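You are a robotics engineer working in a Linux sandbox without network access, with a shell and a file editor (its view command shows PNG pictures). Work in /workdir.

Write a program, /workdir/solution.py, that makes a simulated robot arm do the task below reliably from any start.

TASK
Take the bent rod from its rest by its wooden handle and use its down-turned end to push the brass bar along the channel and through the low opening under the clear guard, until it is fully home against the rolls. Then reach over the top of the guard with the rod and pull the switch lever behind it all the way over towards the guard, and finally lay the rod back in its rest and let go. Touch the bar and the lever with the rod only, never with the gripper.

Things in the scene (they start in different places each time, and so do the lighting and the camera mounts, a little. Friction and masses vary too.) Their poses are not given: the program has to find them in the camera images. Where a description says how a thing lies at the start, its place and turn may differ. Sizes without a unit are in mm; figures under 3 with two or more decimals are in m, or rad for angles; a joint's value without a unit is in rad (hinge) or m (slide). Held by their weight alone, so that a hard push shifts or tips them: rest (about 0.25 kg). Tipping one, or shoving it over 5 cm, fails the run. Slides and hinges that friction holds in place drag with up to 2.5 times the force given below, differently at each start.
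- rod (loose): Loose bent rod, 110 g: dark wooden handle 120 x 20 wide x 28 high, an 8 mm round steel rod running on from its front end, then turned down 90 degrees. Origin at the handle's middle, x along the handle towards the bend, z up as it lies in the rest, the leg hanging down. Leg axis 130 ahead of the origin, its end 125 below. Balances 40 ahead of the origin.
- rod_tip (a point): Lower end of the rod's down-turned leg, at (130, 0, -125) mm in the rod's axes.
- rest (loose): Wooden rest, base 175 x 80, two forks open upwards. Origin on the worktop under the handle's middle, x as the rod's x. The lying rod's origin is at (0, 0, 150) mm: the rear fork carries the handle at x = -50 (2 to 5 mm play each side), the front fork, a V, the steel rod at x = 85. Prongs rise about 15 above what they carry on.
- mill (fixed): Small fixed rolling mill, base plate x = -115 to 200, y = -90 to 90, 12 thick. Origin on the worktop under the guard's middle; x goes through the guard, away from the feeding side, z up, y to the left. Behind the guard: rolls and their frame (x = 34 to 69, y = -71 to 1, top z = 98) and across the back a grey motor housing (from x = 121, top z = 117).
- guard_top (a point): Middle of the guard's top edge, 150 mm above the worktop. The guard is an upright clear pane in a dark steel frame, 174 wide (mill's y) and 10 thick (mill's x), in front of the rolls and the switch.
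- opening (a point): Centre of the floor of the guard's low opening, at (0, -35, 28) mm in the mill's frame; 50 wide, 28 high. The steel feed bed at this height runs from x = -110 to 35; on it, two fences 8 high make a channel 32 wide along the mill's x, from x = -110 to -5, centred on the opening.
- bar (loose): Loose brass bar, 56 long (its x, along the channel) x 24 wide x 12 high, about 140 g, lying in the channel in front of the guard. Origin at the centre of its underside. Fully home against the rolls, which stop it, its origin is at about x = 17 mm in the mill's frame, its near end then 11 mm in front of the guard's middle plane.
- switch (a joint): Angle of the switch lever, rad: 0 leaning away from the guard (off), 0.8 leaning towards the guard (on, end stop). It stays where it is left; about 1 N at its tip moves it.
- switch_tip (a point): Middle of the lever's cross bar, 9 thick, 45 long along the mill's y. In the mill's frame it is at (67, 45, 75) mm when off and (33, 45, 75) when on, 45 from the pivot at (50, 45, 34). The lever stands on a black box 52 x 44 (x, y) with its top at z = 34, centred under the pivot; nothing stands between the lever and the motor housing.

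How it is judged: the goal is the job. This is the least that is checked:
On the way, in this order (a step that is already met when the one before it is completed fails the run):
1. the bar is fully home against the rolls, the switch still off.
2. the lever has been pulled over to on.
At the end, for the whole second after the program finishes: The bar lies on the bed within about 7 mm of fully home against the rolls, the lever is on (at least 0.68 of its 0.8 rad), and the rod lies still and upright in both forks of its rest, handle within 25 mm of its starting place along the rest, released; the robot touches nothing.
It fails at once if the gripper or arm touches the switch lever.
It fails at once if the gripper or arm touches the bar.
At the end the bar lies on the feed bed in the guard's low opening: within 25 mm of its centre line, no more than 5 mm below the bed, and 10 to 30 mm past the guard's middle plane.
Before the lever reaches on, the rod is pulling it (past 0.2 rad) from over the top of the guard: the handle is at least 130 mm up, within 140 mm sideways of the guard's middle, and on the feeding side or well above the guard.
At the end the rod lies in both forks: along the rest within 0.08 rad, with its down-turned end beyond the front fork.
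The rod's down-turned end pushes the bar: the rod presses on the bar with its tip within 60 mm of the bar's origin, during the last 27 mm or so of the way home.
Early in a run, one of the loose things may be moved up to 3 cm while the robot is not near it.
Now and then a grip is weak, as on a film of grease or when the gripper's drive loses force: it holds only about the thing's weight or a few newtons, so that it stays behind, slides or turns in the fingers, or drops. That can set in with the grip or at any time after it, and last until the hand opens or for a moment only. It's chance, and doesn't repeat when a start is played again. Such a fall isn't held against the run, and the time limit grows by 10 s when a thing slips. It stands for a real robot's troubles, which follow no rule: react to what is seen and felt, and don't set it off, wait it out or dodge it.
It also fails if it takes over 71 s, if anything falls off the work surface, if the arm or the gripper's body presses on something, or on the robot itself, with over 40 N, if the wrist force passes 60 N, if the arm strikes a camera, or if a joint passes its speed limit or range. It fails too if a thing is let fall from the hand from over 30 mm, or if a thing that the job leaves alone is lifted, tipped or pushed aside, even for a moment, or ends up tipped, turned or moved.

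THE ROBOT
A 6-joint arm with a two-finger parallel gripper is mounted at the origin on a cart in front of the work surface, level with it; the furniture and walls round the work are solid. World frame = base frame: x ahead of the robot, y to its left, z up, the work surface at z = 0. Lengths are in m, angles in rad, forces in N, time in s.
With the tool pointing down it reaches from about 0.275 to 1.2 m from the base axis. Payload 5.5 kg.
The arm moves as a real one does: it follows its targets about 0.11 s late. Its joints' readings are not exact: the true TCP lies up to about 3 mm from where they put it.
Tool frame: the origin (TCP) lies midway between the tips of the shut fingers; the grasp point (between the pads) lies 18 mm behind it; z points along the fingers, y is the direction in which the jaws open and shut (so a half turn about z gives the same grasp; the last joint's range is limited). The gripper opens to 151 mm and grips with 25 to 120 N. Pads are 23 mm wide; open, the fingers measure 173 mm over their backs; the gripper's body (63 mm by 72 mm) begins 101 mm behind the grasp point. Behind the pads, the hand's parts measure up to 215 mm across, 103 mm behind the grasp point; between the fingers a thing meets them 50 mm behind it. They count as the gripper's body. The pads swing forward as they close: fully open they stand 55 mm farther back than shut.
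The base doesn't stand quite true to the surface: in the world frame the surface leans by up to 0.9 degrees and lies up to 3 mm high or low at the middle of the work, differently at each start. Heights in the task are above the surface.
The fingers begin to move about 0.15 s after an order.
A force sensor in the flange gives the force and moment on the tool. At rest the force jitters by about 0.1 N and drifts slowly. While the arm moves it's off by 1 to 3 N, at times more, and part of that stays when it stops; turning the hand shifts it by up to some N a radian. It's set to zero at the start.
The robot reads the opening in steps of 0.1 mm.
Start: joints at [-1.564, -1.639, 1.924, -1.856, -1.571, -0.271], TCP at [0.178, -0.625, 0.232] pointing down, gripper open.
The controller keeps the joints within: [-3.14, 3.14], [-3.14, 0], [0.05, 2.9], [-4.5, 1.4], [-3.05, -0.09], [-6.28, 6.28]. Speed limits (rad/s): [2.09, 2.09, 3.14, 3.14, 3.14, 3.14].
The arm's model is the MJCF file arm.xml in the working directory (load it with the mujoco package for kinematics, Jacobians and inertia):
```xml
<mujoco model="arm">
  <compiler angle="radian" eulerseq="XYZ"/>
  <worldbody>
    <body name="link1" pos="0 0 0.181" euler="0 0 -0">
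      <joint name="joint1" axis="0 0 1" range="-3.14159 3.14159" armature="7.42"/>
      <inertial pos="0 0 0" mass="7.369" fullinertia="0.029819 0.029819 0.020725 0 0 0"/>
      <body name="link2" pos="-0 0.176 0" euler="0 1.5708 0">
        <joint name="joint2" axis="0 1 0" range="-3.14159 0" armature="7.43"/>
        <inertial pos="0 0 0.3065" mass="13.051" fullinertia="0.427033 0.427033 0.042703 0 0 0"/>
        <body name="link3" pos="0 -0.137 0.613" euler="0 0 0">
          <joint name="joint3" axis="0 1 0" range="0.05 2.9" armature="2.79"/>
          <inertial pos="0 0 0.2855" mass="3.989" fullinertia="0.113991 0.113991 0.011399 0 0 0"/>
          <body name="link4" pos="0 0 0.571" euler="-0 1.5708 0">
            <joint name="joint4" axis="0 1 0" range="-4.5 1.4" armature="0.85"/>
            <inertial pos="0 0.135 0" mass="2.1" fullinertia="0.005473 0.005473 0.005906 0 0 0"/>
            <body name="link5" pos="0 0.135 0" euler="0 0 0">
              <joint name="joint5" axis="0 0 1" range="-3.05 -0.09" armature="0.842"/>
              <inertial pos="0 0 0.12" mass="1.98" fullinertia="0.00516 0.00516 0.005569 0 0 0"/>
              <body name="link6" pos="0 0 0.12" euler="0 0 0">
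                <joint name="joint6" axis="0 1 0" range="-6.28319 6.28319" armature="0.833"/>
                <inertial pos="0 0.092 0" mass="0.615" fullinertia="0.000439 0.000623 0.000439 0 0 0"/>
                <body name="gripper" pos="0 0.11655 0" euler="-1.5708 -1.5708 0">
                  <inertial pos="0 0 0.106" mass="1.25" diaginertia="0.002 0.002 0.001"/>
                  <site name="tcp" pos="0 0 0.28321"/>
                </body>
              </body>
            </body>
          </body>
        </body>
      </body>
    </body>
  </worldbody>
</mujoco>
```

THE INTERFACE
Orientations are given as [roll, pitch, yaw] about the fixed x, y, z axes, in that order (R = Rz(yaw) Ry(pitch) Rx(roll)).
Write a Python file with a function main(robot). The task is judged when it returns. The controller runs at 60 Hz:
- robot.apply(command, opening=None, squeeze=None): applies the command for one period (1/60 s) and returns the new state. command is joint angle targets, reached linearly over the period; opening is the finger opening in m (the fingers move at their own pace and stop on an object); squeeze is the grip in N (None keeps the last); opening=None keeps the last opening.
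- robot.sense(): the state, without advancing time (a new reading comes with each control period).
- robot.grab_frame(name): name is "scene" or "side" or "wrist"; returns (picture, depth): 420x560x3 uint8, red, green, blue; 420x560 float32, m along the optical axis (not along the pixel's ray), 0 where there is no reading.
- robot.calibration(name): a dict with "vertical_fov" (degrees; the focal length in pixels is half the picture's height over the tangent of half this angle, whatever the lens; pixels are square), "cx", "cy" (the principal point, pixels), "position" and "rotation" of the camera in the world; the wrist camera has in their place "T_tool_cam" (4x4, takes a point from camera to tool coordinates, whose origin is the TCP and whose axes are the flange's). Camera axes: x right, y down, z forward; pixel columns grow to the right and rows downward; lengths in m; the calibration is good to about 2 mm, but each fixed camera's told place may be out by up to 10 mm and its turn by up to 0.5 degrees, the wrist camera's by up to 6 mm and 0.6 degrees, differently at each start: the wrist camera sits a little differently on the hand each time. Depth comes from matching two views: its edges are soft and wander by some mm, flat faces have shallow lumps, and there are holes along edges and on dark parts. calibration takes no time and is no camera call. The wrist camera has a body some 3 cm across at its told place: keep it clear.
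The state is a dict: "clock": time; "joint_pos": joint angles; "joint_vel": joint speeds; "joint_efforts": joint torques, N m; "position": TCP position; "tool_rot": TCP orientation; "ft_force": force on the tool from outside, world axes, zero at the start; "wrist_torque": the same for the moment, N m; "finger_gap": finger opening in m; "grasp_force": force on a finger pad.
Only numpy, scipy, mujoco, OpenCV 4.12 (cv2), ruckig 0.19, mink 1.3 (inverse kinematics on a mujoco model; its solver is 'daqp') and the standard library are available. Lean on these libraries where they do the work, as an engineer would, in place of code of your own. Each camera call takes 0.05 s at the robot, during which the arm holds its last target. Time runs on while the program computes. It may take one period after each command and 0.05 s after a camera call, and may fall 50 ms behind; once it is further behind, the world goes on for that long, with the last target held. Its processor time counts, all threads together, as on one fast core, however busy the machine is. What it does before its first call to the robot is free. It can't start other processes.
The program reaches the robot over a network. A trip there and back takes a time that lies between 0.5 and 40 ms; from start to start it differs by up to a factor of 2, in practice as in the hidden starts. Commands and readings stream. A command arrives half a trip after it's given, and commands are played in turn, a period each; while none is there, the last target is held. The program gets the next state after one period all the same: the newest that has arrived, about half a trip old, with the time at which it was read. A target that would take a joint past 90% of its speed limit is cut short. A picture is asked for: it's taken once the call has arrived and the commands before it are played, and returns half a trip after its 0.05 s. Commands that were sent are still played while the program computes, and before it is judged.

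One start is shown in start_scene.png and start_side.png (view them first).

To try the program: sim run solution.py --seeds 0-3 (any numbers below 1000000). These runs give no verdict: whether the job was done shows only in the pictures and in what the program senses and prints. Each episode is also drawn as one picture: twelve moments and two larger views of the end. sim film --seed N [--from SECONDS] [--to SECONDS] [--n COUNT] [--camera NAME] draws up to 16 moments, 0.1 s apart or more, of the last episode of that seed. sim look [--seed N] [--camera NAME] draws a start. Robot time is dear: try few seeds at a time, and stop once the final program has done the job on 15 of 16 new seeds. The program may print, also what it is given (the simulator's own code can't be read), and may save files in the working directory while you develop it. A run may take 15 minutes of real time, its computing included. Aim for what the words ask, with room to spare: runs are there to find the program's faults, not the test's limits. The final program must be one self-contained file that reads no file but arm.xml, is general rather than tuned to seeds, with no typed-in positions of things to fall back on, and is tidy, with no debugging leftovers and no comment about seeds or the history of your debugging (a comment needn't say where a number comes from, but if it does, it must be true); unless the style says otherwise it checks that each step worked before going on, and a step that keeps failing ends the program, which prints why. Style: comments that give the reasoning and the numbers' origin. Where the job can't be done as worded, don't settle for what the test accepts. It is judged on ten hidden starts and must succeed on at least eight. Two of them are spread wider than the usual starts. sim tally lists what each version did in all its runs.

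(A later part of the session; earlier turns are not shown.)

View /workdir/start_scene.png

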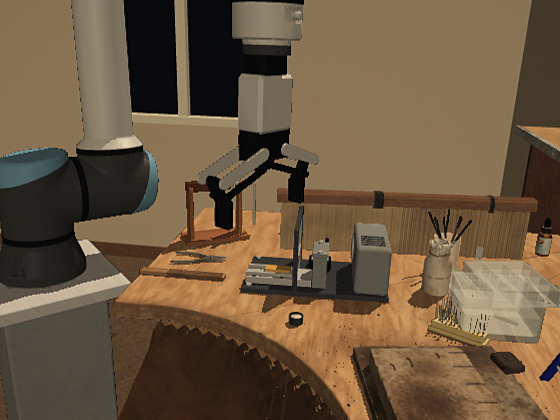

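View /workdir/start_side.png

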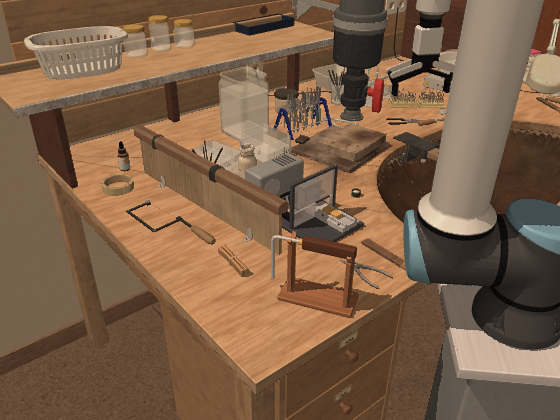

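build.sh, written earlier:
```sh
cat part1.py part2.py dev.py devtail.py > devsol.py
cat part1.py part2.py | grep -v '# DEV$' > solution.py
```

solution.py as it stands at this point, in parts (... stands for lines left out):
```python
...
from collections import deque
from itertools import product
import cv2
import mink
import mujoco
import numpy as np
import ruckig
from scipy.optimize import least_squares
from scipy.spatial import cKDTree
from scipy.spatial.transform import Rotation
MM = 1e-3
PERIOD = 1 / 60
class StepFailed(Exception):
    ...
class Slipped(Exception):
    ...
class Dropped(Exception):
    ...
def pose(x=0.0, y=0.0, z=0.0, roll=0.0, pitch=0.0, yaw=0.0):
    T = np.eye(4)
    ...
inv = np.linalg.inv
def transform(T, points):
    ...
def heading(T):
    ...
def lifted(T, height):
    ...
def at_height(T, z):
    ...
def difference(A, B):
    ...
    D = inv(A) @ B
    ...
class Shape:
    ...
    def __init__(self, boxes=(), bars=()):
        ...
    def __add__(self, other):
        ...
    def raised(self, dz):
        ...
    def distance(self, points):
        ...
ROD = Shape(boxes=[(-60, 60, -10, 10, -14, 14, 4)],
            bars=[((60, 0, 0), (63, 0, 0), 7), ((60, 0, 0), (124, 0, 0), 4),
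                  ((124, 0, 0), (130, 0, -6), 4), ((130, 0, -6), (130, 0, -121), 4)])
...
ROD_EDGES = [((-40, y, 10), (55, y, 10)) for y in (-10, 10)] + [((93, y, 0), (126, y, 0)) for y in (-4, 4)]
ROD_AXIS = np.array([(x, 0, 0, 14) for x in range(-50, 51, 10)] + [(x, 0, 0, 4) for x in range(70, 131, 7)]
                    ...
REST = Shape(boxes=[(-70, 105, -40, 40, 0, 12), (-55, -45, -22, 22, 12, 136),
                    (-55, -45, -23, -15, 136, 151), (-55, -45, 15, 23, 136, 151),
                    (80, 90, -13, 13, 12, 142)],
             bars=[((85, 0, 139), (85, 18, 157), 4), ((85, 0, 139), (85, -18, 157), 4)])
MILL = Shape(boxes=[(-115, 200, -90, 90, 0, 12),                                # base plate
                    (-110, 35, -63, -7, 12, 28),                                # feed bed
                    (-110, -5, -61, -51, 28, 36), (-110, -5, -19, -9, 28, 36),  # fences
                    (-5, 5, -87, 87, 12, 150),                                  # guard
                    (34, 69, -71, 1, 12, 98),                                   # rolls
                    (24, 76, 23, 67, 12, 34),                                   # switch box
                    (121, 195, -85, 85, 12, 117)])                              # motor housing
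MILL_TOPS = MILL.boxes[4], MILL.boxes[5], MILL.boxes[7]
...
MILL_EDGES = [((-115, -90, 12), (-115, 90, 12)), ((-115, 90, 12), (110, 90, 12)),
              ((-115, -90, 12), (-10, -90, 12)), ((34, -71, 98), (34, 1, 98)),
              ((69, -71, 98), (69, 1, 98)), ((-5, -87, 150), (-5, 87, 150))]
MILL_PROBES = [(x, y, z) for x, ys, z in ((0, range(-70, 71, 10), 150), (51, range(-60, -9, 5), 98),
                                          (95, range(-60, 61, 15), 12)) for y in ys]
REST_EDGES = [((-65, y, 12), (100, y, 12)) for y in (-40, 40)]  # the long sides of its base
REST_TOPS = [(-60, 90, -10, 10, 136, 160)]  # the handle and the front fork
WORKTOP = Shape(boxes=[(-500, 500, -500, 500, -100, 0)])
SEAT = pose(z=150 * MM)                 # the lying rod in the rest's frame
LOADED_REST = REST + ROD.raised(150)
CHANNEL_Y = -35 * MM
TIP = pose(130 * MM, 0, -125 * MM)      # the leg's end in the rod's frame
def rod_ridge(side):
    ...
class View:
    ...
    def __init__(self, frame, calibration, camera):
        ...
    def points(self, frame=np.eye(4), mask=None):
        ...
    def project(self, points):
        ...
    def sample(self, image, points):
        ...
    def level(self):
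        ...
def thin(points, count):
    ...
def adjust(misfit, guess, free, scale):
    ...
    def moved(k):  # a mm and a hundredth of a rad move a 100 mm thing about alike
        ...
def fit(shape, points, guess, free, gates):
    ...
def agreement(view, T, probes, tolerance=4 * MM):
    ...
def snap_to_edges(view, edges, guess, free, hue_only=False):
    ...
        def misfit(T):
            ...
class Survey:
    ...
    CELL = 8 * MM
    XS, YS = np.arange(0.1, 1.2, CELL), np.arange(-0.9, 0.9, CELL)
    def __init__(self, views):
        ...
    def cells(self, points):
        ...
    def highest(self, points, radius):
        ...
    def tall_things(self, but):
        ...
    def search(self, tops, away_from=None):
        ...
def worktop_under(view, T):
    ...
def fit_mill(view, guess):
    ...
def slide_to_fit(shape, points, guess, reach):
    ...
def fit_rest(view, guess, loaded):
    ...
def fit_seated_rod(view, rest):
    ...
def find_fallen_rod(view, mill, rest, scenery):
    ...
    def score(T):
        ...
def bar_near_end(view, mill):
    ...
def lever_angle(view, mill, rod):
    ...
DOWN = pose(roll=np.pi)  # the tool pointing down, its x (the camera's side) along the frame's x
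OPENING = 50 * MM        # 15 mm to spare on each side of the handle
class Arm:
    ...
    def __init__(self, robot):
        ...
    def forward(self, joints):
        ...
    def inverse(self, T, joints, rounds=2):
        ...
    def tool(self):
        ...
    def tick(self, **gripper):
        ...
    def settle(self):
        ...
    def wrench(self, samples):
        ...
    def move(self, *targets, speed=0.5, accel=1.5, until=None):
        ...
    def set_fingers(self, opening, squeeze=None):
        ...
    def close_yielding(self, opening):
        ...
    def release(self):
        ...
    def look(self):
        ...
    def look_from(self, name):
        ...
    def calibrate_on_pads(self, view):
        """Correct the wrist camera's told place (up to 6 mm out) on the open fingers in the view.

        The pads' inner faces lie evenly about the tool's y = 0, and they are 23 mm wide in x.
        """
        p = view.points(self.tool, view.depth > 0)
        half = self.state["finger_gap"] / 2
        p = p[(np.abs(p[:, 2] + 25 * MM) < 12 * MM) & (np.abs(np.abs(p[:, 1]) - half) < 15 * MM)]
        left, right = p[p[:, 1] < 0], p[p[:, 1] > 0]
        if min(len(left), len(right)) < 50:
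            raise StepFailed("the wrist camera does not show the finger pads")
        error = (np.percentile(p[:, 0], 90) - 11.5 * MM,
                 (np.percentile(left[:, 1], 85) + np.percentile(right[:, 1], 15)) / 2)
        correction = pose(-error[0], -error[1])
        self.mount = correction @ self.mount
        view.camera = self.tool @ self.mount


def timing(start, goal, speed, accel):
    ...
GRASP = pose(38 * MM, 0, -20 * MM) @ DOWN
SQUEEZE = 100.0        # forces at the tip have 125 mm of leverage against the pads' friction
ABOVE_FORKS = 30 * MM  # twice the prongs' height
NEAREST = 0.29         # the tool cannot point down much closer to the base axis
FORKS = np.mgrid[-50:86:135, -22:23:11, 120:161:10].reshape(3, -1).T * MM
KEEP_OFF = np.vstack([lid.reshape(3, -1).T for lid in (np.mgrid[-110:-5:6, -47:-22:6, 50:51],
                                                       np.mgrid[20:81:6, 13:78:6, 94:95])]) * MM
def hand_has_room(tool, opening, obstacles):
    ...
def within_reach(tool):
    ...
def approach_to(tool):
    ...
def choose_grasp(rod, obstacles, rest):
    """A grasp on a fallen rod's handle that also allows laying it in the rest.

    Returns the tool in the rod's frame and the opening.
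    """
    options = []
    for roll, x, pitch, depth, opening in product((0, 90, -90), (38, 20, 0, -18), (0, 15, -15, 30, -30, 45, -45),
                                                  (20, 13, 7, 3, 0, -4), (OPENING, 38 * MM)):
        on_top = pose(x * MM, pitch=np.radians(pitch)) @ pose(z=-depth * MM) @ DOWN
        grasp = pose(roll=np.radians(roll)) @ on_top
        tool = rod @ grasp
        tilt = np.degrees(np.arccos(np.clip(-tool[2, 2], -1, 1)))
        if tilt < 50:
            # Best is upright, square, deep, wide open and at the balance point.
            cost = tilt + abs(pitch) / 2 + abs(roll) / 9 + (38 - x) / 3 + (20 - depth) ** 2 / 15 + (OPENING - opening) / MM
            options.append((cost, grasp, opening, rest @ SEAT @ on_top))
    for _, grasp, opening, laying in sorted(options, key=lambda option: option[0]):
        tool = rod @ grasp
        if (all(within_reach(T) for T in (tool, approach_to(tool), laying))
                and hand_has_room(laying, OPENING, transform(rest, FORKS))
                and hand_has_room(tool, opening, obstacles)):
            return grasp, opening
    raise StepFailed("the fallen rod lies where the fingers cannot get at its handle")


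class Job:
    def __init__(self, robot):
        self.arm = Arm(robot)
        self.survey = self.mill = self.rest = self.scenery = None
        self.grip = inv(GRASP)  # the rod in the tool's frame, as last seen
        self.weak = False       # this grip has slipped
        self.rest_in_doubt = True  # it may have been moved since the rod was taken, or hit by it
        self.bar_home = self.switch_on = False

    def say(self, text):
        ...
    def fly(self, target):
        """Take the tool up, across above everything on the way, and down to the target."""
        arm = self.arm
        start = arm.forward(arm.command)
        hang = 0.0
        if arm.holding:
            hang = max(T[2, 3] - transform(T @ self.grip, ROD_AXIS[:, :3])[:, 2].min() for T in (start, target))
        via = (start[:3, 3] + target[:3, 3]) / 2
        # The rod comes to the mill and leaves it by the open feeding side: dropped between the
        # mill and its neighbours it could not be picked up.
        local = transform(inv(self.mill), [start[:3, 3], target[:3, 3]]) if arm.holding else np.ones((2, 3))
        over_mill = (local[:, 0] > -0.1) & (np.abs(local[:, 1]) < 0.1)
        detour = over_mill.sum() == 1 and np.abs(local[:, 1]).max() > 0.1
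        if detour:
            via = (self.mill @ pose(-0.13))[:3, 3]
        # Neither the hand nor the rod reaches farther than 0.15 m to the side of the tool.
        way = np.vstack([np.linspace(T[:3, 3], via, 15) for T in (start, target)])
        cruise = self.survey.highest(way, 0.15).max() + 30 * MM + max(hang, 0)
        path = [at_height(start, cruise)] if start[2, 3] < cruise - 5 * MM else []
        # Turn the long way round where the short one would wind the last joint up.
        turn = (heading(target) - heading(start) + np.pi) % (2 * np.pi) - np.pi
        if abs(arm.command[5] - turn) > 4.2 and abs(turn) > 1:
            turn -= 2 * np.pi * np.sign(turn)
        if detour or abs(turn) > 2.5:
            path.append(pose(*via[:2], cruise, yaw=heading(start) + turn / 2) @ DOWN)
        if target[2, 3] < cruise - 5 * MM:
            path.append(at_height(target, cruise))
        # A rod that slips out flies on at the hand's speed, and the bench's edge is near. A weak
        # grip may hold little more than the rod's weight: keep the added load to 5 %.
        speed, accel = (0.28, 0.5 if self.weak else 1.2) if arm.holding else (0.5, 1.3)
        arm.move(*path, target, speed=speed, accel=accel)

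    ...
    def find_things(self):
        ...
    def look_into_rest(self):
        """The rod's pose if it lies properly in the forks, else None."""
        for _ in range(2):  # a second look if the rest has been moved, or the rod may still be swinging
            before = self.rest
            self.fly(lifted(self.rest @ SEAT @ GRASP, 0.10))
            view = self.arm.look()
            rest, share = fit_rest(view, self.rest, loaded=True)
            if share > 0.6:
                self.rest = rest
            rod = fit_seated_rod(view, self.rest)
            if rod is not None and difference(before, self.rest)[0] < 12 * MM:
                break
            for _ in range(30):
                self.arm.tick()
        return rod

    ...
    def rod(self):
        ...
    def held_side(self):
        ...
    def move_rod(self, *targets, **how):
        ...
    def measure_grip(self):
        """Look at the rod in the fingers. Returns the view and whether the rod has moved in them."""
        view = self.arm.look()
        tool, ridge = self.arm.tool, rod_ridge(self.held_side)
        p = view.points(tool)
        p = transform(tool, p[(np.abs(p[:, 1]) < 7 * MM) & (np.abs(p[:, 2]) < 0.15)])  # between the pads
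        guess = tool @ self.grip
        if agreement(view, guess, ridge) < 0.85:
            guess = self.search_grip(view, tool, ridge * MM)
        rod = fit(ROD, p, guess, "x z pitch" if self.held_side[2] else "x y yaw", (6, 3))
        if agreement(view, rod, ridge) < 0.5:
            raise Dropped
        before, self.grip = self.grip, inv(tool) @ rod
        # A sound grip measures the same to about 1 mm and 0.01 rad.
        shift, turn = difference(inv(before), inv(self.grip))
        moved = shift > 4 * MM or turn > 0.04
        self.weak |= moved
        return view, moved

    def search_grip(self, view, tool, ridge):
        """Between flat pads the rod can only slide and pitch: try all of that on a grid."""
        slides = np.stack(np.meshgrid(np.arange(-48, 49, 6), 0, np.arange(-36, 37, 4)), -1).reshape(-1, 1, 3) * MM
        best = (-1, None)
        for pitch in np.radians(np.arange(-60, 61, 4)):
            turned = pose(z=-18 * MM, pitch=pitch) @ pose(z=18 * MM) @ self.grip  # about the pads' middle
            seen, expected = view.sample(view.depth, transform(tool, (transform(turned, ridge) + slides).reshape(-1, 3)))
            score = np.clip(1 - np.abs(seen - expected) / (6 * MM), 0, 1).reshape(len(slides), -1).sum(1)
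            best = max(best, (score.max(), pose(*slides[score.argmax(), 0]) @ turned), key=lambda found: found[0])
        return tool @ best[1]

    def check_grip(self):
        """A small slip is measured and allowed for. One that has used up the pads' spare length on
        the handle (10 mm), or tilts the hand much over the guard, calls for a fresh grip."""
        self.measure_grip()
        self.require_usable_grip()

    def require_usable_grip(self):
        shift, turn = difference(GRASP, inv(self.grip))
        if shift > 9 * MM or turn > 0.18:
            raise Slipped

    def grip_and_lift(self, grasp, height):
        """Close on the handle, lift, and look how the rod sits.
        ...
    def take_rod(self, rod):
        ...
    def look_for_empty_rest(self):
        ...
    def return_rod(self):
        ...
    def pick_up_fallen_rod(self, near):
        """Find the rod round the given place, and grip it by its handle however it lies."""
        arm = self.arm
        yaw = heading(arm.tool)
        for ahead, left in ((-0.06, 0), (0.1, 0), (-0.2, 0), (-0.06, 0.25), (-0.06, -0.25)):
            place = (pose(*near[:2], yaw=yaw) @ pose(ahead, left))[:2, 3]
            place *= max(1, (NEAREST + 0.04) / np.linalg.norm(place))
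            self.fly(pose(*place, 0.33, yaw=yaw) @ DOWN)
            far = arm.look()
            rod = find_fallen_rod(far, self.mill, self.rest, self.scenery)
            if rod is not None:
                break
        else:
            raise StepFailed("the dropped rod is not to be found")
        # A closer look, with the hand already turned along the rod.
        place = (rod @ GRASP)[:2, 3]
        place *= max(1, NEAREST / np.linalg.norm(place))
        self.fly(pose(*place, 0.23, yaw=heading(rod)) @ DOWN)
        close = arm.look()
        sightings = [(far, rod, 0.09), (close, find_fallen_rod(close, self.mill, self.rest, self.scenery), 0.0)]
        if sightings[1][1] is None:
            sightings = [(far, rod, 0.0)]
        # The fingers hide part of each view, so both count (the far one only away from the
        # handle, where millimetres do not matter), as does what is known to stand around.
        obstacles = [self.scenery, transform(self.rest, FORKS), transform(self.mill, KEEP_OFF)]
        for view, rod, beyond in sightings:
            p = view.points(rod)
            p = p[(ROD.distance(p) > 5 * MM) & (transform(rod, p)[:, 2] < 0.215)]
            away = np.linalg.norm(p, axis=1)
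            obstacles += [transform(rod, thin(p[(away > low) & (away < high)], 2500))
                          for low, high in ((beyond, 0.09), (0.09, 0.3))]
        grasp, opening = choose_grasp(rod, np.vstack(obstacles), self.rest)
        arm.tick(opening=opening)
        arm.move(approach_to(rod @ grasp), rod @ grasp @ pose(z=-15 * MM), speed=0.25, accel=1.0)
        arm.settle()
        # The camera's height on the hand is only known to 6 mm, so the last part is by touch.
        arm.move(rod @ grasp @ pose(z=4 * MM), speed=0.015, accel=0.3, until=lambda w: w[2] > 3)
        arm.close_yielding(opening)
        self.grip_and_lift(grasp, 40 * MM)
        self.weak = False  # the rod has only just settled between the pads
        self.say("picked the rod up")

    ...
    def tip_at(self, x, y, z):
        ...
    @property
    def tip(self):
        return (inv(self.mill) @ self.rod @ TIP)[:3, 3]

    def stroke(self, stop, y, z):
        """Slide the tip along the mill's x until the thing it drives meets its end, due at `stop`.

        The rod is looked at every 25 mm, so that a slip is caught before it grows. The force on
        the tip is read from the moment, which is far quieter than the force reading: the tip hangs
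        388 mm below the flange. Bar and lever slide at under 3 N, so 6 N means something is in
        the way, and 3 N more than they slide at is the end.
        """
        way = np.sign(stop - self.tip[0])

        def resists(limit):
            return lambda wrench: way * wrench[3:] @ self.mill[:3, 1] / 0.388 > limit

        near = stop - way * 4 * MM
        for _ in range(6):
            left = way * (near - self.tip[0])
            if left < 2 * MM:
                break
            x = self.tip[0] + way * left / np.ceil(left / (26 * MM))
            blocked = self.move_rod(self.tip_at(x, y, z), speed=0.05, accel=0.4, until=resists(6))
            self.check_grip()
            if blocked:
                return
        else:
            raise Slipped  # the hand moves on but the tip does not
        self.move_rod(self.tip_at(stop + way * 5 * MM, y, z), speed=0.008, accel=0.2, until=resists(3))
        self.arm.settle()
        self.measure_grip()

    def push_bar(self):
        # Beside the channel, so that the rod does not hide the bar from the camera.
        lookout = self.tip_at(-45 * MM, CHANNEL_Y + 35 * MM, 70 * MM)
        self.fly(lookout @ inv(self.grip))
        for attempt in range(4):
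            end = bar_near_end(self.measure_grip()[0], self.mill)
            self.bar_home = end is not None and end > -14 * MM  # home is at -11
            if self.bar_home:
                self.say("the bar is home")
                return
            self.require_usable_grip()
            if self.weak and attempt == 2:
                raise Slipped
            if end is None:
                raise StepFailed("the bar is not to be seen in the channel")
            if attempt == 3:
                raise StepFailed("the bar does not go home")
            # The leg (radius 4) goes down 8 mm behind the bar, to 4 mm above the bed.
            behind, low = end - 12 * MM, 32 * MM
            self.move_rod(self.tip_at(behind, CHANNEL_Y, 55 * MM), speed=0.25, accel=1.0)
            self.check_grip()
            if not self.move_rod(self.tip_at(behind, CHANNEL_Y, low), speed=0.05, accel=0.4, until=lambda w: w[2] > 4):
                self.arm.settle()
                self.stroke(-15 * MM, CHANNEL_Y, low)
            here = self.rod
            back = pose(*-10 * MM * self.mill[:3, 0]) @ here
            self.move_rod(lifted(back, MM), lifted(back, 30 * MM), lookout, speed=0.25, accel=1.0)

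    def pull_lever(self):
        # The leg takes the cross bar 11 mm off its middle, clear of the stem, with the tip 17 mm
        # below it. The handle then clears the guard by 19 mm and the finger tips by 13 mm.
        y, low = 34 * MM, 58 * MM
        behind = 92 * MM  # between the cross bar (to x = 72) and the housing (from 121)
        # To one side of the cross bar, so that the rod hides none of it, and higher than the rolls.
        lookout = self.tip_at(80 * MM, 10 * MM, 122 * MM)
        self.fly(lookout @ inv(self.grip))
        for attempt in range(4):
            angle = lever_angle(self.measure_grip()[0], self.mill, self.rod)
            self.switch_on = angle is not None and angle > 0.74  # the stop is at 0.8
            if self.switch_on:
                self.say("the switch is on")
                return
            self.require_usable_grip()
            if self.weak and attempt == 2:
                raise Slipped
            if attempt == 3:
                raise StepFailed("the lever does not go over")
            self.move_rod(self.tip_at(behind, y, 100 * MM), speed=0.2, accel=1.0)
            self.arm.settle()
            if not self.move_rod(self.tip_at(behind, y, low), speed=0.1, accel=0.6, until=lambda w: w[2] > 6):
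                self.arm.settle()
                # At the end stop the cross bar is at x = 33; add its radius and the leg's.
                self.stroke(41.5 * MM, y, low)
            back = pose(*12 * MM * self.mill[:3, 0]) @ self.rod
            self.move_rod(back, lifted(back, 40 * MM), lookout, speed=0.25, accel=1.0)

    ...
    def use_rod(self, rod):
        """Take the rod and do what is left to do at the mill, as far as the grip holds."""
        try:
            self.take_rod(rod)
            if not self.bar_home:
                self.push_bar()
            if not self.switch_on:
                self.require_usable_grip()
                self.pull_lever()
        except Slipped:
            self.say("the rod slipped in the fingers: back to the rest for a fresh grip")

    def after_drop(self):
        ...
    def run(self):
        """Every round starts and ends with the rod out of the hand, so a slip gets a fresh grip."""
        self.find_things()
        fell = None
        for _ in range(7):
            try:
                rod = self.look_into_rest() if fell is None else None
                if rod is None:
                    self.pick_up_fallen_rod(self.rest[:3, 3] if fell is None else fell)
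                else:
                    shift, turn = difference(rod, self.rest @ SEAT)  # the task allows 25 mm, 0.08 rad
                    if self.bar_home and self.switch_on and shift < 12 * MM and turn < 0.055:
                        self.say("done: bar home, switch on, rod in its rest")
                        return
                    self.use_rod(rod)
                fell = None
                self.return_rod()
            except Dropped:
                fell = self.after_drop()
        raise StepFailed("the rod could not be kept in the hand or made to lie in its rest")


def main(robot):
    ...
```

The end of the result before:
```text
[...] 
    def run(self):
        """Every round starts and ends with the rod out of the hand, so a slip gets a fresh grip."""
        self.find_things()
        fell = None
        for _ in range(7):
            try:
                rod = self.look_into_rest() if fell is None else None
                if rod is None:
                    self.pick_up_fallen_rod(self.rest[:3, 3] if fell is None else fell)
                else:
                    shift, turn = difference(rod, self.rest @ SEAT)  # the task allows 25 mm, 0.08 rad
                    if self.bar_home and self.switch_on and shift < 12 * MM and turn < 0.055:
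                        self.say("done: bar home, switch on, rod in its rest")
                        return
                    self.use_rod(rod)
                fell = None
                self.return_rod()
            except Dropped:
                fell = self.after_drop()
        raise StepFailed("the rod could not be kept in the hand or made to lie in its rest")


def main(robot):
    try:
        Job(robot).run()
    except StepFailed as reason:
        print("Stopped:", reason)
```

```bash
cd /workdir; python - <<'E'
def rep(a,b,n=1):
    global s
    assert s.count(a)==n,(s.count(a),a)
    s=s.replace(a,b)
s=open('part2.py').read()
rep("# Neither the hand nor the rod reaches farther than 0.15 m to the side of the tool.","# Neither the hand nor the rod reaches farther than 0.2 m to the side of the tool.")
rep("highest(way, 0.15)","highest(way, 0.2)")
a=s.index("        via = (start[:3, 3] + target");b=s.index("        # Neither the hand nor")
s=s[:a]+'''        # The rod comes to the mill and leaves it by the open feeding side: dropped between the
        # mill and its neighbours it could not be picked up.
        detour = False
        if arm.holding:
            x, y, _ = transform(inv(self.mill), [start[:3, 3], target[:3, 3]]).T
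            beside = np.abs(y) > 0.1
            detour = beside.any() and (~beside & (x > -0.1)).any()
        via = (self.mill @ pose(-0.13))[:3, 3] if detour else (start[:3, 3] + target[:3, 3]) / 2
'''+s[b:]
rep('''            cost = tilt + abs(pitch) / 2 + abs(roll) / 9 + (38 - x) / 3 + (20 - depth) ** 2 / 15 + (OPENING - opening) / MM
''','''            cost = (tilt + abs(pitch) / 2 + abs(roll) / 9 + (20 - depth) ** 2 / 15
                    + (OPENING - opening) / MM + (38 - x) / 3)
''')
rep('''    for roll, x, pitch, depth, opening in product((0, 90, -90), (38, 20, 0, -18), (0, 15, -15, 30, -30, 45, -45),
                                                  (20, 13, 7, 3, 0, -4), (OPENING, 38 * MM)):
''','''    # From the top or either side; along the handle (mm); leaning along it (degrees); finger tips
    # past its axis (mm).
    for roll, x, pitch, depth, opening in product((0, 90, -90), (38, 20, 0, -18), range(-45, 46, 15),
                                                  (20, 13, 7, 3, 0, -4), (OPENING, 38 * MM)):
''')
rep('''            seen, expected = view.sample(view.depth, transform(tool, (transform(turned, ridge) + slides).reshape(-1, 3)))
''','''            probes = (transform(turned, ridge) + slides).reshape(-1, 3)
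            seen, expected = view.sample(view.depth, transform(tool, probes))
''')
a=s.index("    def check_grip(self):");b=s.index("        shift, turn = difference(GRASP, inv(self.grip))")
s=s[:a]+'''    def check_grip(self):
        self.measure_grip()
        self.require_usable_grip()

    def require_usable_grip(self):
        """A small slip is measured and allowed for. One that uses up the handle's spare length
        ahead of the pads (10 mm), or tilts the hand by over 10 degrees, calls for a fresh grip."""
'''+s[b:]
a=s.index("        sightings = [(far, rod, 0.09)");b=s.index("        grasp, opening = choose_grasp")
s=s[:a]+'''        closer = find_fallen_rod(close, self.mill, self.rest, self.scenery)
        close, rod = (far, rod) if closer is None else (close, closer)
        # The fingers hide part of each view, so both count (the far one only away from the
        # handle, where millimetres do not matter), as does what is known to stand around.
        obstacles = [self.scenery, transform(self.rest, FORKS), transform(self.mill, KEEP_OFF)]
        for view, inner, outer in ((close, 0.0, 0.09), (close, 0.09, 0.3), (far, 0.09, 0.3)):
            p = view.points()
            away = np.linalg.norm(p - rod[:3, 3], axis=1)
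            p = p[(away > inner) & (away < outer) & (p[:, 2] < 0.215)]  # higher up is the hand itself
            obstacles.append(thin(p[ROD.distance(transform(inv(rod), p)) > 5 * MM], 2500))
'''+s[b:]
rep("The rod is looked at every 25 mm,","The rod is looked at every 26 mm at most,")
rep('''            here = self.rod
            back = pose(*-10 * MM * self.mill[:3, 0]) @ here
''','''            back = pose(*-10 * MM * self.mill[:3, 0]) @ self.rod
''')
rep('self.say("the bar is home")','self.say(f"the bar is home: its near end is at x = {end / MM:.1f} mm")')
rep('self.say("the switch is on")','self.say(f"the switch is on: the lever is at {angle:.2f} rad")')
rep('self.say("done: bar home, switch on, rod in its rest")','self.say(f"done: the rod lies {shift / MM:.1f} mm and {turn:.3f} rad from its place")')
rep('''        self.grip = inv(GRASP)  # the rod in the tool's frame, as last seen
        self.weak = False       # this''','''        self.grip = inv(GRASP)     # the rod in the tool's frame, as last seen
        self.weak = False          # this''')
rep('''        self.weak |= moved
''','''        if moved:
            self.weak = True
            self.say(f"the rod has moved in the fingers by {shift / MM:.0f} mm and {turn:.2f} rad")
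''')
rep('self.say("the rod slipped in the fingers: back to the rest for a fresh grip")','self.say("back to the rest for a fresh grip")')
rep('''            for _ in range(30):
                self.arm.tick()
''','''            for _ in range(round(0.5 / PERIOD)):
                self.arm.tick()
''')
rep("base axis\n\n\n# Points","base axis\n\n# Points")
rep('''        correction = pose(-error[0], -error[1])
        self.mount = correction @ self.mount
''','''        self.mount = pose(-error[0], -error[1]) @ self.mount
''')
open('part2.py','w').write(s)
E
sh build.sh; awk 'length>120{print FILENAME": "FNR}' solution.py; python -m pyflakes solution.py 2>&1 | head; sed -n '1,/^# -* the job/p' solution.py
```

```text
solution.py: 368
"""Feed the brass bar into the mill and switch the mill on, with the bent rod as the tool.

The fixed cameras only say roughly where the mill and the rest stand. Whatever is touched is
measured by fitting its known shape to the wrist camera's depth. The rod in the hand is measured
with that same camera, so the camera's mounting error drops out of the rod-to-mill relation.
"""
from collections import deque
from itertools import product

import cv2
import mink
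import mujoco
import numpy as np
import ruckig
from scipy.optimize import least_squares
from scipy.spatial import cKDTree
from scipy.spatial.transform import Rotation

MM = 1e-3
PERIOD = 1 / 60


class StepFailed(Exception):
    """The job cannot go on; the message says why."""


class Slipped(Exception):
    """The rod has moved in the fingers but is still held."""


class Dropped(Exception):
    """The rod is no longer in the fingers."""


# ---------------------------------------------------------------- poses (4x4) and shapes

def pose(x=0.0, y=0.0, z=0.0, roll=0.0, pitch=0.0, yaw=0.0):
    T = np.eye(4)
    T[:3, :3] = Rotation.from_euler("xyz", [roll, pitch, yaw]).as_matrix()
    T[:3, 3] = x, y, z
    return T


inv = np.linalg.inv


def transform(T, points):
    return np.asarray(points) @ T[:3, :3].T + T[:3, 3]


def heading(T):
    return np.arctan2(T[1, 0], T[0, 0])


def lifted(T, height):
    return pose(z=height) @ T


def at_height(T, z):
    return lifted(T, z - T[2, 3])


def difference(A, B):
    """Distance and angle between two poses."""
    D = inv(A) @ B
    return np.linalg.norm(D[:3, 3]), Rotation.from_matrix(D[:3, :3]).magnitude()


class Shape:
    """A union of boxes (x0, x1, y0, y1, z0, z1[, edge radius]) and bars (end, end, radius), in mm."""

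    def __init__(self, boxes=(), bars=()):
        self.boxes, self.bars = list(boxes), list(bars)

    def __add__(self, other):
        return Shape(self.boxes + other.boxes, self.bars + other.bars)

    def raised(self, dz):
        return Shape([(*b[:4], b[4] + dz, b[5] + dz, *b[6:]) for b in self.boxes],
                     [(np.add(a, (0, 0, dz)), np.add(b, (0, 0, dz)), r) for a, b, r in self.bars])

    def distance(self, points):
        """Signed distance, in m, of points given in the shape's frame."""
        p = np.ascontiguousarray(points.T) / MM
        best = np.full(len(points), np.inf)
        for box in self.boxes:
            low, high = np.reshape(box[:6], (3, 2)).T[:, :, None]
            rounding = sum(box[6:])
            out = np.maximum(low - p, p - high) + rounding
            outside = np.sqrt((np.maximum(out, 0) ** 2).sum(0))
            best = np.minimum(best, outside + np.minimum(out.max(0), 0) - rounding)
        for a, b, radius in self.bars:
            along, rel = np.subtract(b, a), p - np.reshape(a, (3, 1))
            share = np.clip(along @ rel / (along @ along), 0, 1)
            best = np.minimum(best, np.sqrt(((rel - np.outer(along, share)) ** 2).sum(0)) - radius)
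        return best * MM


# Sizes are from the task's description. Those it leaves out (the ferrule, the rest's posts and
# prongs, the widths of bed, fences and housing) were read off wrist-camera depth images.
ROD = Shape(boxes=[(-60, 60, -10, 10, -14, 14, 4)],
            bars=[((60, 0, 0), (63, 0, 0), 7), ((60, 0, 0), (124, 0, 0), 4),
                  ((124, 0, 0), (130, 0, -6), 4), ((130, 0, -6), (130, 0, -121), 4)])
# The rod's outline as seen from above, and points along its axis with the half thickness there (m).
ROD_EDGES = [((-40, y, 10), (55, y, 10)) for y in (-10, 10)] + [((93, y, 0), (126, y, 0)) for y in (-4, 4)]
ROD_AXIS = np.array([(x, 0, 0, 14) for x in range(-50, 51, 10)] + [(x, 0, 0, 4) for x in range(70, 131, 7)]
                    + [(130, 0, z, 4) for z in range(-120, -9, 10)]) * MM
REST = Shape(boxes=[(-70, 105, -40, 40, 0, 12), (-55, -45, -22, 22, 12, 136),
                    (-55, -45, -23, -15, 136, 151), (-55, -45, 15, 23, 136, 151),
                    (80, 90, -13, 13, 12, 142)],
             bars=[((85, 0, 139), (85, 18, 157), 4), ((85, 0, 139), (85, -18, 157), 4)])
MILL = Shape(boxes=[(-115, 200, -90, 90, 0, 12),                                # base plate
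                    (-110, 35, -63, -7, 12, 28),                                # feed bed
                    (-110, -5, -61, -51, 28, 36), (-110, -5, -19, -9, 28, 36),  # fences
                    (-5, 5, -87, 87, 12, 150),                                  # guard
                    (34, 69, -71, 1, 12, 98),                                   # rolls
                    (24, 76, 23, 67, 12, 34),                                   # switch box
                    (121, 195, -85, 85, 12, 117)])                              # motor housing
MILL_TOPS = MILL.boxes[4], MILL.boxes[5], MILL.boxes[7]
# The base plate's outline against the wood, and the edges of the rolls' frame and the guard's top.
MILL_EDGES = [((-115, -90, 12), (-115, 90, 12)), ((-115, 90, 12), (110, 90, 12)),
              ((-115, -90, 12), (-10, -90, 12)), ((34, -71, 98), (34, 1, 98)),
              ((69, -71, 98), (69, 1, 98)), ((-5, -87, 150), (-5, 87, 150))]
MILL_PROBES = [(x, y, z) for x, ys, z in ((0, range(-70, 71, 10), 150), (51, range(-60, -9, 5), 98),
                                          (95, range(-60, 61, 15), 12)) for y in ys]
REST_EDGES = [((-65, y, 12), (100, y, 12)) for y in (-40, 40)]  # the long sides of its base
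REST_TOPS = [(-60, 90, -10, 10, 136, 160)]  # the handle and the front fork
WORKTOP = Shape(boxes=[(-500, 500, -500, 500, -100, 0)])
SEAT = pose(z=150 * MM)                 # the lying rod in the rest's frame
LOADED_REST = REST + ROD.raised(150)
CHANNEL_Y = -35 * MM
TIP = pose(130 * MM, 0, -125 * MM)      # the leg's end in the rod's frame


def rod_ridge(side):
    """Points (mm) along the handle and the straight steel, on the side facing this way in the rod's axes."""
    return np.array([np.add((x, 0, 0), np.multiply(side, (0, 10, 14))) for x in range(-30, 56, 5)]
                    + [np.add((x, 0, 0), np.multiply(side, 4)) for x in range(72, 126, 3)])


# ---------------------------------------------------------------- seeing

class View:
    """One picture with its depth, and the camera's pose in the world."""

    def __init__(self, frame, calibration, camera):
        self.rgb, self.depth = frame
        self.camera = camera
        rows, columns = self.depth.shape
        self.focal = rows / 2 / np.tan(np.radians(calibration["vertical_fov"]) / 2)
        self.centre = np.array([calibration["cx"], calibration["cy"]])
        v, u = np.mgrid[:rows, :columns].astype(np.float32)
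        self.rays = np.dstack([(u - self.centre[0]) / self.focal, (v - self.centre[1]) / self.focal,
                               np.ones_like(u)])
        # Depth is smeared across outlines. Pixels on a slope steeper than about 75 degrees
        # (8 pixel widths of depth over 2 pixels) are such smear, or lie next to a hole.
        spread = cv2.morphologyEx(self.depth, cv2.MORPH_GRADIENT, np.ones((3, 3), np.uint8))
        self.solid = (self.depth > 0) & (spread < 8 * self.depth / self.focal)

    def points(self, frame=np.eye(4), mask=None):
        """The trustworthy depth readings (or those in the mask) as points in the given frame."""
        mask = self.solid if mask is None else mask
        return transform(inv(frame) @ self.camera, self.rays[mask] * self.depth[mask, None])

    def project(self, points):
        """The pixels and depths at which world points appear."""
        p = transform(inv(self.camera), points)
        return p[:, :2] / np.maximum(p[:, 2:], MM) * self.focal + self.centre, p[:, 2]

    def sample(self, image, points):
        """The image's values where world points appear (0 outside it), and the points' depths."""
        pixels, depths = self.project(points)
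        u, v = np.rint(pixels).astype(int).T
        inside = (u >= 0) & (u < image.shape[1]) & (v >= 0) & (v < image.shape[0])
        values = np.zeros((len(u), *image.shape[2:]), image.dtype)
        values[inside] = image[v[inside], u[inside]]
        return values, depths

    def level(self):
        """Move the camera so that the worktop it sees becomes z = 0."""
        p = self.points()[::7]
        p = p[(np.abs(p[:, 2]) < 0.04) & (np.hypot(p[:, 0], p[:, 1]) < 1.2)]
        plane = least_squares(lambda k: p[:, :2] @ k[:2] + k[2] - p[:, 2], np.zeros(3),
                              loss="cauchy", f_scale=3 * MM).x
        self.camera = pose(z=-plane[2], roll=-plane[1], pitch=plane[0]) @ self.camera


def thin(points, count):
    return points[::max(1, len(points) // count)]


def adjust(misfit, guess, free, scale):
    """The pose near the guess with the least robust misfit. `free` names what may change."""
    def moved(k):  # a mm and a hundredth of a rad move a 100 mm thing about alike
        return guess @ pose(**{name: v * (MM if len(name) == 1 else 0.01) for name, v in zip(free.split(), k)})

    # The weak pull towards the guess holds whatever the data leave open.
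    return moved(least_squares(lambda k: np.r_[misfit(moved(k)), 0.1 * k], np.zeros(len(free.split())),
                               loss="soft_l1", f_scale=scale, max_nfev=12, ftol=1e-4).x)


def fit(shape, points, guess, free, gates):
    """Refine a shape's pose on points.

    Each round takes the points within a narrower gate (mm) of the surface, so that a rough guess
    is drawn in and neighbouring things then stop counting.
    """
    for gate in gates:
        near = thin(points[np.abs(shape.distance(transform(inv(guess), points))) < gate * MM], 1000)
        guess = adjust(lambda T: shape.distance(transform(inv(T), near)) / MM, guess, free, gate / 4)
    return guess


def agreement(view, T, probes, tolerance=4 * MM):
    """The share of a thing's surface points (mm) at which the view shows the expected depth."""
    seen, expected = view.sample(view.depth, transform(T, np.multiply(probes, MM)))
    read = seen > 0
    return np.sum(np.abs(seen - expected)[read] < tolerance) / max(read.sum(), len(seen) / 2)


def snap_to_edges(view, edges, guess, free, hue_only=False):
    """Refine a pose, already good to some mm, on the colour edges near the thing's own edges (mm)."""
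    ends = np.multiply(edges, MM)
    points = np.vstack([np.linspace(a, b, int(np.linalg.norm(b - a) / (4 * MM))) for a, b in ends])
    along = np.vstack([[b - a] * int(np.linalg.norm(b - a) / (4 * MM)) for a, b in ends])
    # On a log scale an edge is as strong in shadow as in light.
    image = np.log(view.rgb.astype(np.float32) + 10)
    if hue_only:  # for wood on wood, where the thing's own shadow has the stronger edge
        image = cv2.transform(image, np.eye(3) - 1 / 3)
    # An edge with something much nearer within 5 pixels of it may be hidden: leave it out.
    nearest = cv2.erode(np.where(view.depth > 0, view.depth, 9).astype(np.float32), np.ones((11, 11)))
    for reach in (8, 3):
        pixels = view.project(transform(guess, points))[0]
        seen, expected = view.sample(nearest, transform(guess, points))
        tangent = view.project(transform(guess, points + 0.01 * along))[0] - pixels
        normal = tangent[:, ::-1] * (1, -1) / np.linalg.norm(tangent, axis=1, keepdims=True)
        offsets = np.arange(-reach - 1, reach + 1.1, 0.5)
        line = (pixels[:, None] + offsets[:, None] * normal[:, None]).astype(np.float32)
        profile = cv2.remap(image, line, None, cv2.INTER_LINEAR, borderMode=cv2.BORDER_REPLICATE)
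        contrast = np.linalg.norm(profile[:, 4:] - profile[:, :-4], axis=2)
        shift = offsets[2:-2][contrast.argmax(1)]
        clear = (contrast.max(1) > 0.1) & (seen > expected - 40 * MM)

        def misfit(T):
            moved = ((view.project(transform(T, points))[0] - pixels) * normal).sum(1)
            return (moved - shift)[clear]

        guess = adjust(misfit, guess, free, reach / 4)
    return guess


class Survey:
    """A height map of the bench within the arm's reach, from the two fixed cameras."""
    CELL = 8 * MM
    XS, YS = np.arange(0.1, 1.2, CELL), np.arange(-0.9, 0.9, CELL)

    def __init__(self, views):
        self.heights = np.zeros((len(self.XS), len(self.YS)), np.float32)
        for view in views:
            view.level()
            p = view.points()
            # The robot's own shoulder (within 0.3 m) and hand (above 0.22 m) do not belong in it.
            p = p[(p[:, 2] < 0.22) & (np.hypot(p[:, 0], p[:, 1]) > 0.3)]
            np.maximum.at(self.heights, self.cells(p), p[:, 2])
        self.heights[[0, -1]] = self.heights[:, [0, -1]] = 0  # the rim took all that lies outside

    def cells(self, points):
        index = np.rint((points[:, :2] - (self.XS[0], self.YS[0])) / self.CELL).astype(int)
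        return tuple(np.clip(index, 0, np.subtract(self.heights.shape, 1)).T)

    def highest(self, points, radius):
        """The top of whatever stands within the radius of each point."""
        size = 2 * round(radius / self.CELL) + 1
        disc = cv2.getStructuringElement(cv2.MORPH_ELLIPSE, (size, size))
        return cv2.dilate(self.heights, disc)[self.cells(points)]

    def tall_things(self, but):
        """Points on top of what stands over 0.1 m high, apart from the given (shape, pose) pairs."""
        i, j = np.nonzero(self.heights > 0.1)
        p = np.c_[self.XS[i], self.YS[j], self.heights[i, j]]
        for shape, T in but:
            p = p[shape.distance(transform(inv(T), p)) > 25 * MM]
        return p

    def search(self, tops, away_from=None):
        """The three best places, best first, for a thing with these tall parts (boxes, mm).

        Each part scores the share of its outline that has its height, less what stands tall in
        the air round the thing. Without that a piece of a long wall would pass for the handle.
        """
        side = np.arange(-30, 31) * self.CELL
        grid = np.stack(np.meshgrid(side, side, 0, indexing="ij"), -1).reshape(-1, 3)
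        layers = [cv2.dilate(np.float32(np.abs(self.heights - box[5] * MM) < 18 * MM), None) for box in tops]
        layers = np.pad(np.dstack(layers + [np.float32(self.heights > 0.07)]), ((30, 30), (30, 30), (0, 0)))
        allowed = np.ones(self.heights.shape)
        if away_from is not None:
            allowed = np.hypot(self.XS[:, None] - away_from[0], self.YS - away_from[1]) > 0.15
        matches = []
        for yaw in np.radians(np.arange(-180, 180, 10)):
            local = transform(pose(yaw=-yaw), grid)
            distances = [Shape([(*box[:4], -99, 99)]).distance(local) for box in tops]
            nearest = np.min(distances, axis=0)
            air = (nearest > 18 * MM) & (nearest < 50 * MM)
            template = [(d < 4 * MM) / np.sum(d < 4 * MM) / len(tops) for d in distances] + [-4 * air / air.sum()]
            template = np.float32(template).T.reshape(61, 61, -1)
            score = cv2.matchTemplate(layers, template, cv2.TM_CCORR) * allowed
            i, j = np.unravel_index(score.argmax(), score.shape)
            matches.append((score[i, j], pose(self.XS[i], self.YS[j], yaw=yaw)))
        found = []
        for _, T in sorted(matches, key=lambda match: -match[0]):
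            if all(difference(T, other)[0] > 0.08 for other in found):
                found.append(T)
        return found[:3]


def worktop_under(view, T):
    """The pose T, stood on the worktop as the view shows it."""
    p = thin(view.points(T), 4000)
    return fit(WORKTOP, transform(T, p[np.hypot(p[:, 0], p[:, 1]) < 0.3]), T, "z roll pitch", (10, 3))


def fit_mill(view, guess):
    guess = worktop_under(view, guess)
    p = view.points(guess)
    # Worktop and base plate are most of the picture but say little about the place: leave them out.
    p = p[(p[:, 2] > 18 * MM) & (np.abs(p[:, 1]) < 0.13) & (np.abs(p[:, 0] - 0.04) < 0.19)]
    guess = fit(MILL, transform(guess, thin(p, 5000)), guess, "x y yaw", (30, 12, 5))
    return snap_to_edges(view, MILL_EDGES, guess, "x y yaw")


def slide_to_fit(shape, points, guess, reach):
    """The best place along the shape's x. Thin posts give `fit` false minima a post's width apart."""
    local = thin(transform(inv(guess), points), 600)
    shifts = np.arange(-reach, reach + MM, 2 * MM)
    costs = [np.minimum(np.abs(shape.distance(local - (x, 0, 0))), 3 * MM).sum() for x in shifts]
    return guess @ pose(shifts[np.argmin(costs)])


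def fit_rest(view, guess, loaded):
    """The rest's pose, with or without the rod in it, and how well it explains the tall points there."""
    guess = worktop_under(view, guess)
    p = view.points(guess)
    around = (np.abs(p[:, 0] - 0.03) < 0.16) & (np.abs(p[:, 1]) < 0.08)
    # The posts are seen almost edge-on and give few points: keep the base from swamping them.
    tall = transform(guess, thin(p[around & (p[:, 2] > 0.03) & (p[:, 2] < 0.175)], 1000))
    p = np.vstack([tall, transform(guess, thin(p[around & (np.abs(p[:, 2] - 12 * MM) < 2 * MM)], 500))])
    shape = LOADED_REST if loaded else REST
    rest = fit(shape, p, guess, "x y yaw", (45, 15))
    rest = fit(shape, p, slide_to_fit(shape, p, rest, 16 * MM), "x y yaw", (6, 3))
    rest = snap_to_edges(view, REST_EDGES, rest, "y yaw", hue_only=True)
    distances = np.abs(shape.distance(transform(inv(rest), tall)))
    return rest, np.sum(distances < 4 * MM) / max(np.sum(distances < 30 * MM), 50)


def fit_seated_rod(view, rest):
    """The rod's own pose in the forks, where it has some play, or None if it does not lie there."""
    p = view.points(rest)
    p = transform(rest, p[(p[:, 2] > 0.11) & (p[:, 2] < 0.185) & (np.abs(p[:, 1]) < 0.03)])
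    p = p[REST.distance(transform(inv(rest), p)) > 2.5 * MM]
    rod = fit(ROD, p, slide_to_fit(ROD, p, rest @ SEAT, 30 * MM), "x y z pitch yaw", (8, 3))
    rod = snap_to_edges(view, ROD_EDGES, rod, "y yaw")
    # In both forks, rear end and bend are where the rest says. On a prong or on its side the
    # handle's top would be at least 4 mm off.
    ends = transform(inv(rest @ SEAT) @ rod, [(-50 * MM, 0, 0), (85 * MM, 0, 0)])
    seated = np.abs(ends[:, 1]).max() < 7 * MM and np.abs(ends[:, 2]).max() < 3 * MM
    # An upright rod hides its own leg from above; a leaning one shows it to the side.
    q = view.points(rod, view.depth > 0)
    beside = (np.abs(q[:, 0] - 0.13) < 8 * MM) & (np.abs(q[:, 2] + 0.07) < 0.05) & (np.abs(np.abs(q[:, 1]) - 0.04) < 0.022)
    return rod if seated and beside.sum() < 40 and agreement(view, rod, rod_ridge((0, 0, 1))) > 0.7 else None


def find_fallen_rod(view, mill, rest, scenery):
    """The rod's pose wherever it has come to lie in the view, or None."""
    p = view.points()
    height = transform(inv(worktop_under(view, pose(*view.camera[:2, 3]))), p)[:, 2]
    loose = (height > 3 * MM) & (height < 0.21)
    for shape, T in ((MILL, mill), (REST, rest)):
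        loose[loose] = shape.distance(transform(inv(T), p[loose])) > 3 * MM
    loose[loose] = np.isinf(cKDTree(scenery).query(p[loose], distance_upper_bound=25 * MM)[0])
    red, green, blue = view.rgb[view.solid].astype(float).T
    wooden = np.zeros(view.solid.shape, np.uint8)
    wooden[view.solid] = loose & (height > 15 * MM) & (blue < 0.6 * red) & (green < 0.72 * red)
    count, labels = cv2.connectedComponents(cv2.morphologyEx(wooden, cv2.MORPH_CLOSE, np.ones((5, 5))))
    labels = (labels * wooden)[view.solid]
    cloud = p[loose]
    tree = cKDTree(cloud)

    def score(T):
        """Points of the rod's axis with loose material at them, less those plainly without."""
        axis = transform(T, ROD_AXIS[:, :3])
        found = tree.query(axis, distance_upper_bound=0.02)[0] < ROD_AXIS[:, 3] + 2 * MM
        seen, expected = view.sample(view.depth, axis)
        hidden = seen < expected - ROD_AXIS[:, 3] - 10 * MM
        underground = transform(inv(mill), axis)[:, 2] < -3 * MM
        return np.mean(found * 1.0 - (~found & (underground | ~hidden)))

    best = (0.4, None)
    for label in np.flatnonzero(np.bincount(labels, minlength=count)[1:] > 150) + 1:
        # A brown, raised patch of the handle's size gives the axis; the leg then gives the
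        # direction and the roll.
        blob = p[labels == label]
        axes = np.linalg.svd(blob - blob.mean(0), full_matrices=False)[2]
        low, high = np.percentile((blob - blob.mean(0)) @ axes.T, (1, 99), axis=0)
        if not (0.06 < high[0] - low[0] < 0.145 and high[1] - low[1] < 0.045):
            continue
        guesses = []
        for way, front in ((axes[0], high[0]), (-axes[0], -low[0])):
            centre = blob.mean(0) + (front - 60 * MM) * way + 10 * MM * view.camera[:3, 2]
            along = pose(*centre, pitch=-np.arcsin(way[2]), yaw=np.arctan2(way[1], way[0]))
            guesses += [along @ pose(roll=roll) for roll in np.radians(np.arange(0, 360, 5))]
        for guess in sorted(guesses, key=score)[-2:]:
            rod = fit(ROD, cloud, guess, "x y z roll pitch yaw", (12, 6, 3))
            best = max(best, (score(rod), rod), key=lambda found: found[0])
    return best[1]


def bar_near_end(view, mill):
    """The mill's x at which brass begins along the channel, or None.

    Brass has less than half as much blue as red, in light or shade; the steel round it is grey.
    """
    xs = np.arange(-108, -4.9, 0.5) * MM
    grid = np.stack(np.meshgrid(xs, CHANNEL_Y + np.arange(-7, 8) * MM, 40 * MM, indexing="ij"), -1)
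    colour = view.sample(view.rgb, transform(mill, grid.reshape(-1, 3)))[0].astype(float)
    brass = (colour[:, 2] < 0.6 * colour[:, 0]).reshape(len(xs), -1).mean(1) > 0.5
    runs = np.flatnonzero(np.convolve(brass, np.ones(6), "valid") == 6)
    return xs[runs[0]] if len(runs) else None


def lever_angle(view, mill, rod):
    """The switch's angle from where its cross bar is, or None."""
    p = view.points(mill, view.depth > 0)
    # The cross bar's top runs 49.5 mm from the pivot (45 and half its thickness).
    ahead, up = p[:, 0] - 50 * MM, p[:, 2] - 34 * MM
    on_arc = (np.abs(np.hypot(ahead, up) - 47 * MM) < 5 * MM) & (up > 35 * MM) & (np.abs(p[:, 1] - 45 * MM) < 20 * MM)
    p = p[on_arc]
    p = p[ROD.distance(transform(inv(rod) @ mill, p)) > 8 * MM]
    if len(p) < 20:
        return None
    return 0.4 - np.arcsin(np.clip((np.median(p[:, 0]) - 50 * MM) / (45 * MM), -1, 1))


# ---------------------------------------------------------------- moving

DOWN = pose(roll=np.pi)  # the tool pointing down, its x (the camera's side) along the frame's x
OPENING = 50 * MM        # 15 mm to spare on each side of the handle


class Arm:
    """Straight tool moves, the gripper, the wrist camera and the sense of touch."""

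    def __init__(self, robot):
        self.configuration = mink.Configuration(mujoco.MjModel.from_xml_path("arm.xml"))
        self.task = mink.FrameTask("tcp", "site", position_cost=1.0, orientation_cost=1.0)
        self.robot = robot
        self.state = robot.sense()
        self.command = self.state["joint_pos"].copy()
        self.wrenches = deque(maxlen=12)
        self.holding = False
        self.lens = robot.calibration("wrist")
        self.mount = self.lens["T_tool_cam"].copy()

    def forward(self, joints):
        self.configuration.update(joints)
        return self.configuration.get_transform_frame_to_world("tcp", "site").as_matrix()

    def inverse(self, T, joints, rounds=2):
        self.configuration.update(joints)
        self.task.set_target(mink.SE3.from_matrix(T))
        for _ in range(rounds):
            velocity = mink.solve_ik(self.configuration, [self.task], 1.0, "daqp", damping=1e-6)
            self.configuration.integrate_inplace(velocity, 1.0)
        return self.configuration.q

    @property
    def tool(self):
        return self.forward(self.state["joint_pos"])

    def tick(self, **gripper):
        self.state = self.robot.apply(self.command, **gripper)
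        self.wrenches.append(np.r_[self.state["ft_force"], self.state["wrist_torque"]])
        if self.holding and self.state["finger_gap"] < 5 * MM:  # thinner than any part of the rod
            self.holding = False
            raise Dropped
        if np.linalg.norm(self.wrench(3)[:3]) > 50:  # the wrist may take 60 N
            raise StepFailed("the hand ran into something")

    def settle(self):
        """Wait until the arm has caught up with its target: 0.4 mrad is about 0.3 mm at the tool."""
        for _ in range(40):
            self.tick()
            if np.abs(self.state["joint_pos"] - self.command).max() < 4e-4:
                break

    def wrench(self, samples):
        return np.mean(list(self.wrenches)[-samples:], axis=0)

    def move(self, *targets, speed=0.5, accel=1.5, until=None):
        """Take the tool through the poses. Returns True if it was stopped by `until`.

        `until` is given the change in force and moment since the move began. Each leg starts
        while the one before is braking, which rounds the corners.
        """
        start = here = self.forward(self.command)
        legs, begin, end = [], 0.0, 0.0
        for target in targets:
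            shift = target[:3, 3] - here[:3, 3]
            turn = Rotation.from_matrix(target[:3, :3] @ here[:3, :3].T).as_rotvec()
            length = max(np.linalg.norm(shift), 0.3 * np.linalg.norm(turn), 1e-5)  # 1 rad counts as 0.3 m
            profile = timing([0.0], [length], [speed], [accel])
            legs.append((begin, profile, shift / length, turn / length))
            end = max(end, begin + profile.duration)
            begin, here = end - min(0.25, 0.35 * profile.duration), target
        zero = self.wrench(8) if until else None
        for t in np.arange(PERIOD, end + PERIOD, PERIOD):
            T = start.copy()
            for begin, profile, shift, turn in legs:
                done = profile.at_time(np.clip(t - begin, 0, profile.duration))[0][0]
                T[:3, 3] += done * shift
                T[:3, :3] = Rotation.from_rotvec(done * turn).as_matrix() @ T[:3, :3]
            self.command = self.inverse(T, self.command)
            self.tick()
            if until and until(self.wrench(3) - zero):
                # The target runs 0.11 s ahead of the arm: take that lead back.
                self.command = self.state["joint_pos"].copy()
                return True
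        return False

    def set_fingers(self, opening, squeeze=None):
        """Order an opening and wait until the fingers have stopped."""
        gaps = deque(maxlen=6)
        for count in range(90):
            self.tick(opening=opening, squeeze=squeeze)
            gaps.append(self.state["finger_gap"])
            if count > 20 and np.ptp(gaps) < 0.3 * MM:  # they only start after 0.15 s
                break
        return gaps[-1]

    def close_yielding(self, opening):
        """Close slowly, and rise wherever the pads, which swing forward as they close, meet something."""
        zero = self.wrench(12)
        for order in np.arange(opening, 18 * MM, -0.5 * MM):
            if np.linalg.norm((self.wrench(2) - zero)[:3]) > 5:
                self.command = self.inverse(lifted(self.forward(self.command), 0.2 * MM), self.command)
            self.tick(opening=order, squeeze=30.0)

    def release(self):
        self.holding = False
        self.set_fingers(OPENING)

    def look(self):
        self.settle()
        tool = self.tool
        return View(self.robot.grab_frame("wrist"), self.lens, tool @ self.mount)

    def look_from(self, name):
        lens = self.robot.calibration(name)
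        return View(self.robot.grab_frame(name), lens, pose(*lens["position"], *lens["rotation"]))

    def calibrate_on_pads(self, view):
        """Correct the wrist camera's told place (up to 6 mm out) on the open fingers in the view.

        The pads' inner faces lie evenly about the tool's y = 0, and they are 23 mm wide in x.
        """
        p = view.points(self.tool, view.depth > 0)
        half = self.state["finger_gap"] / 2
        p = p[(np.abs(p[:, 2] + 25 * MM) < 12 * MM) & (np.abs(np.abs(p[:, 1]) - half) < 15 * MM)]
        left, right = p[p[:, 1] < 0], p[p[:, 1] > 0]
        if min(len(left), len(right)) < 50:
            raise StepFailed("the wrist camera does not show the finger pads")
        error = (np.percentile(p[:, 0], 90) - 11.5 * MM,
                 (np.percentile(left[:, 1], 85) + np.percentile(right[:, 1], 15)) / 2)
        self.mount = pose(-error[0], -error[1]) @ self.mount
        view.camera = self.tool @ self.mount


def timing(start, goal, speed, accel):
    """A jerk-limited rest-to-rest trajectory."""
    request = ruckig.InputParameter(len(start))
    request.current_position, request.target_position = start, goal
    request.max_velocity, request.max_acceleration = speed, accel
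    request.max_jerk = np.multiply(accel, 10)
    trajectory = ruckig.Trajectory(len(start))
    ruckig.Ruckig(len(start)).calculate(request, trajectory)
    return trajectory


# ---------------------------------------------------------------- the job
```

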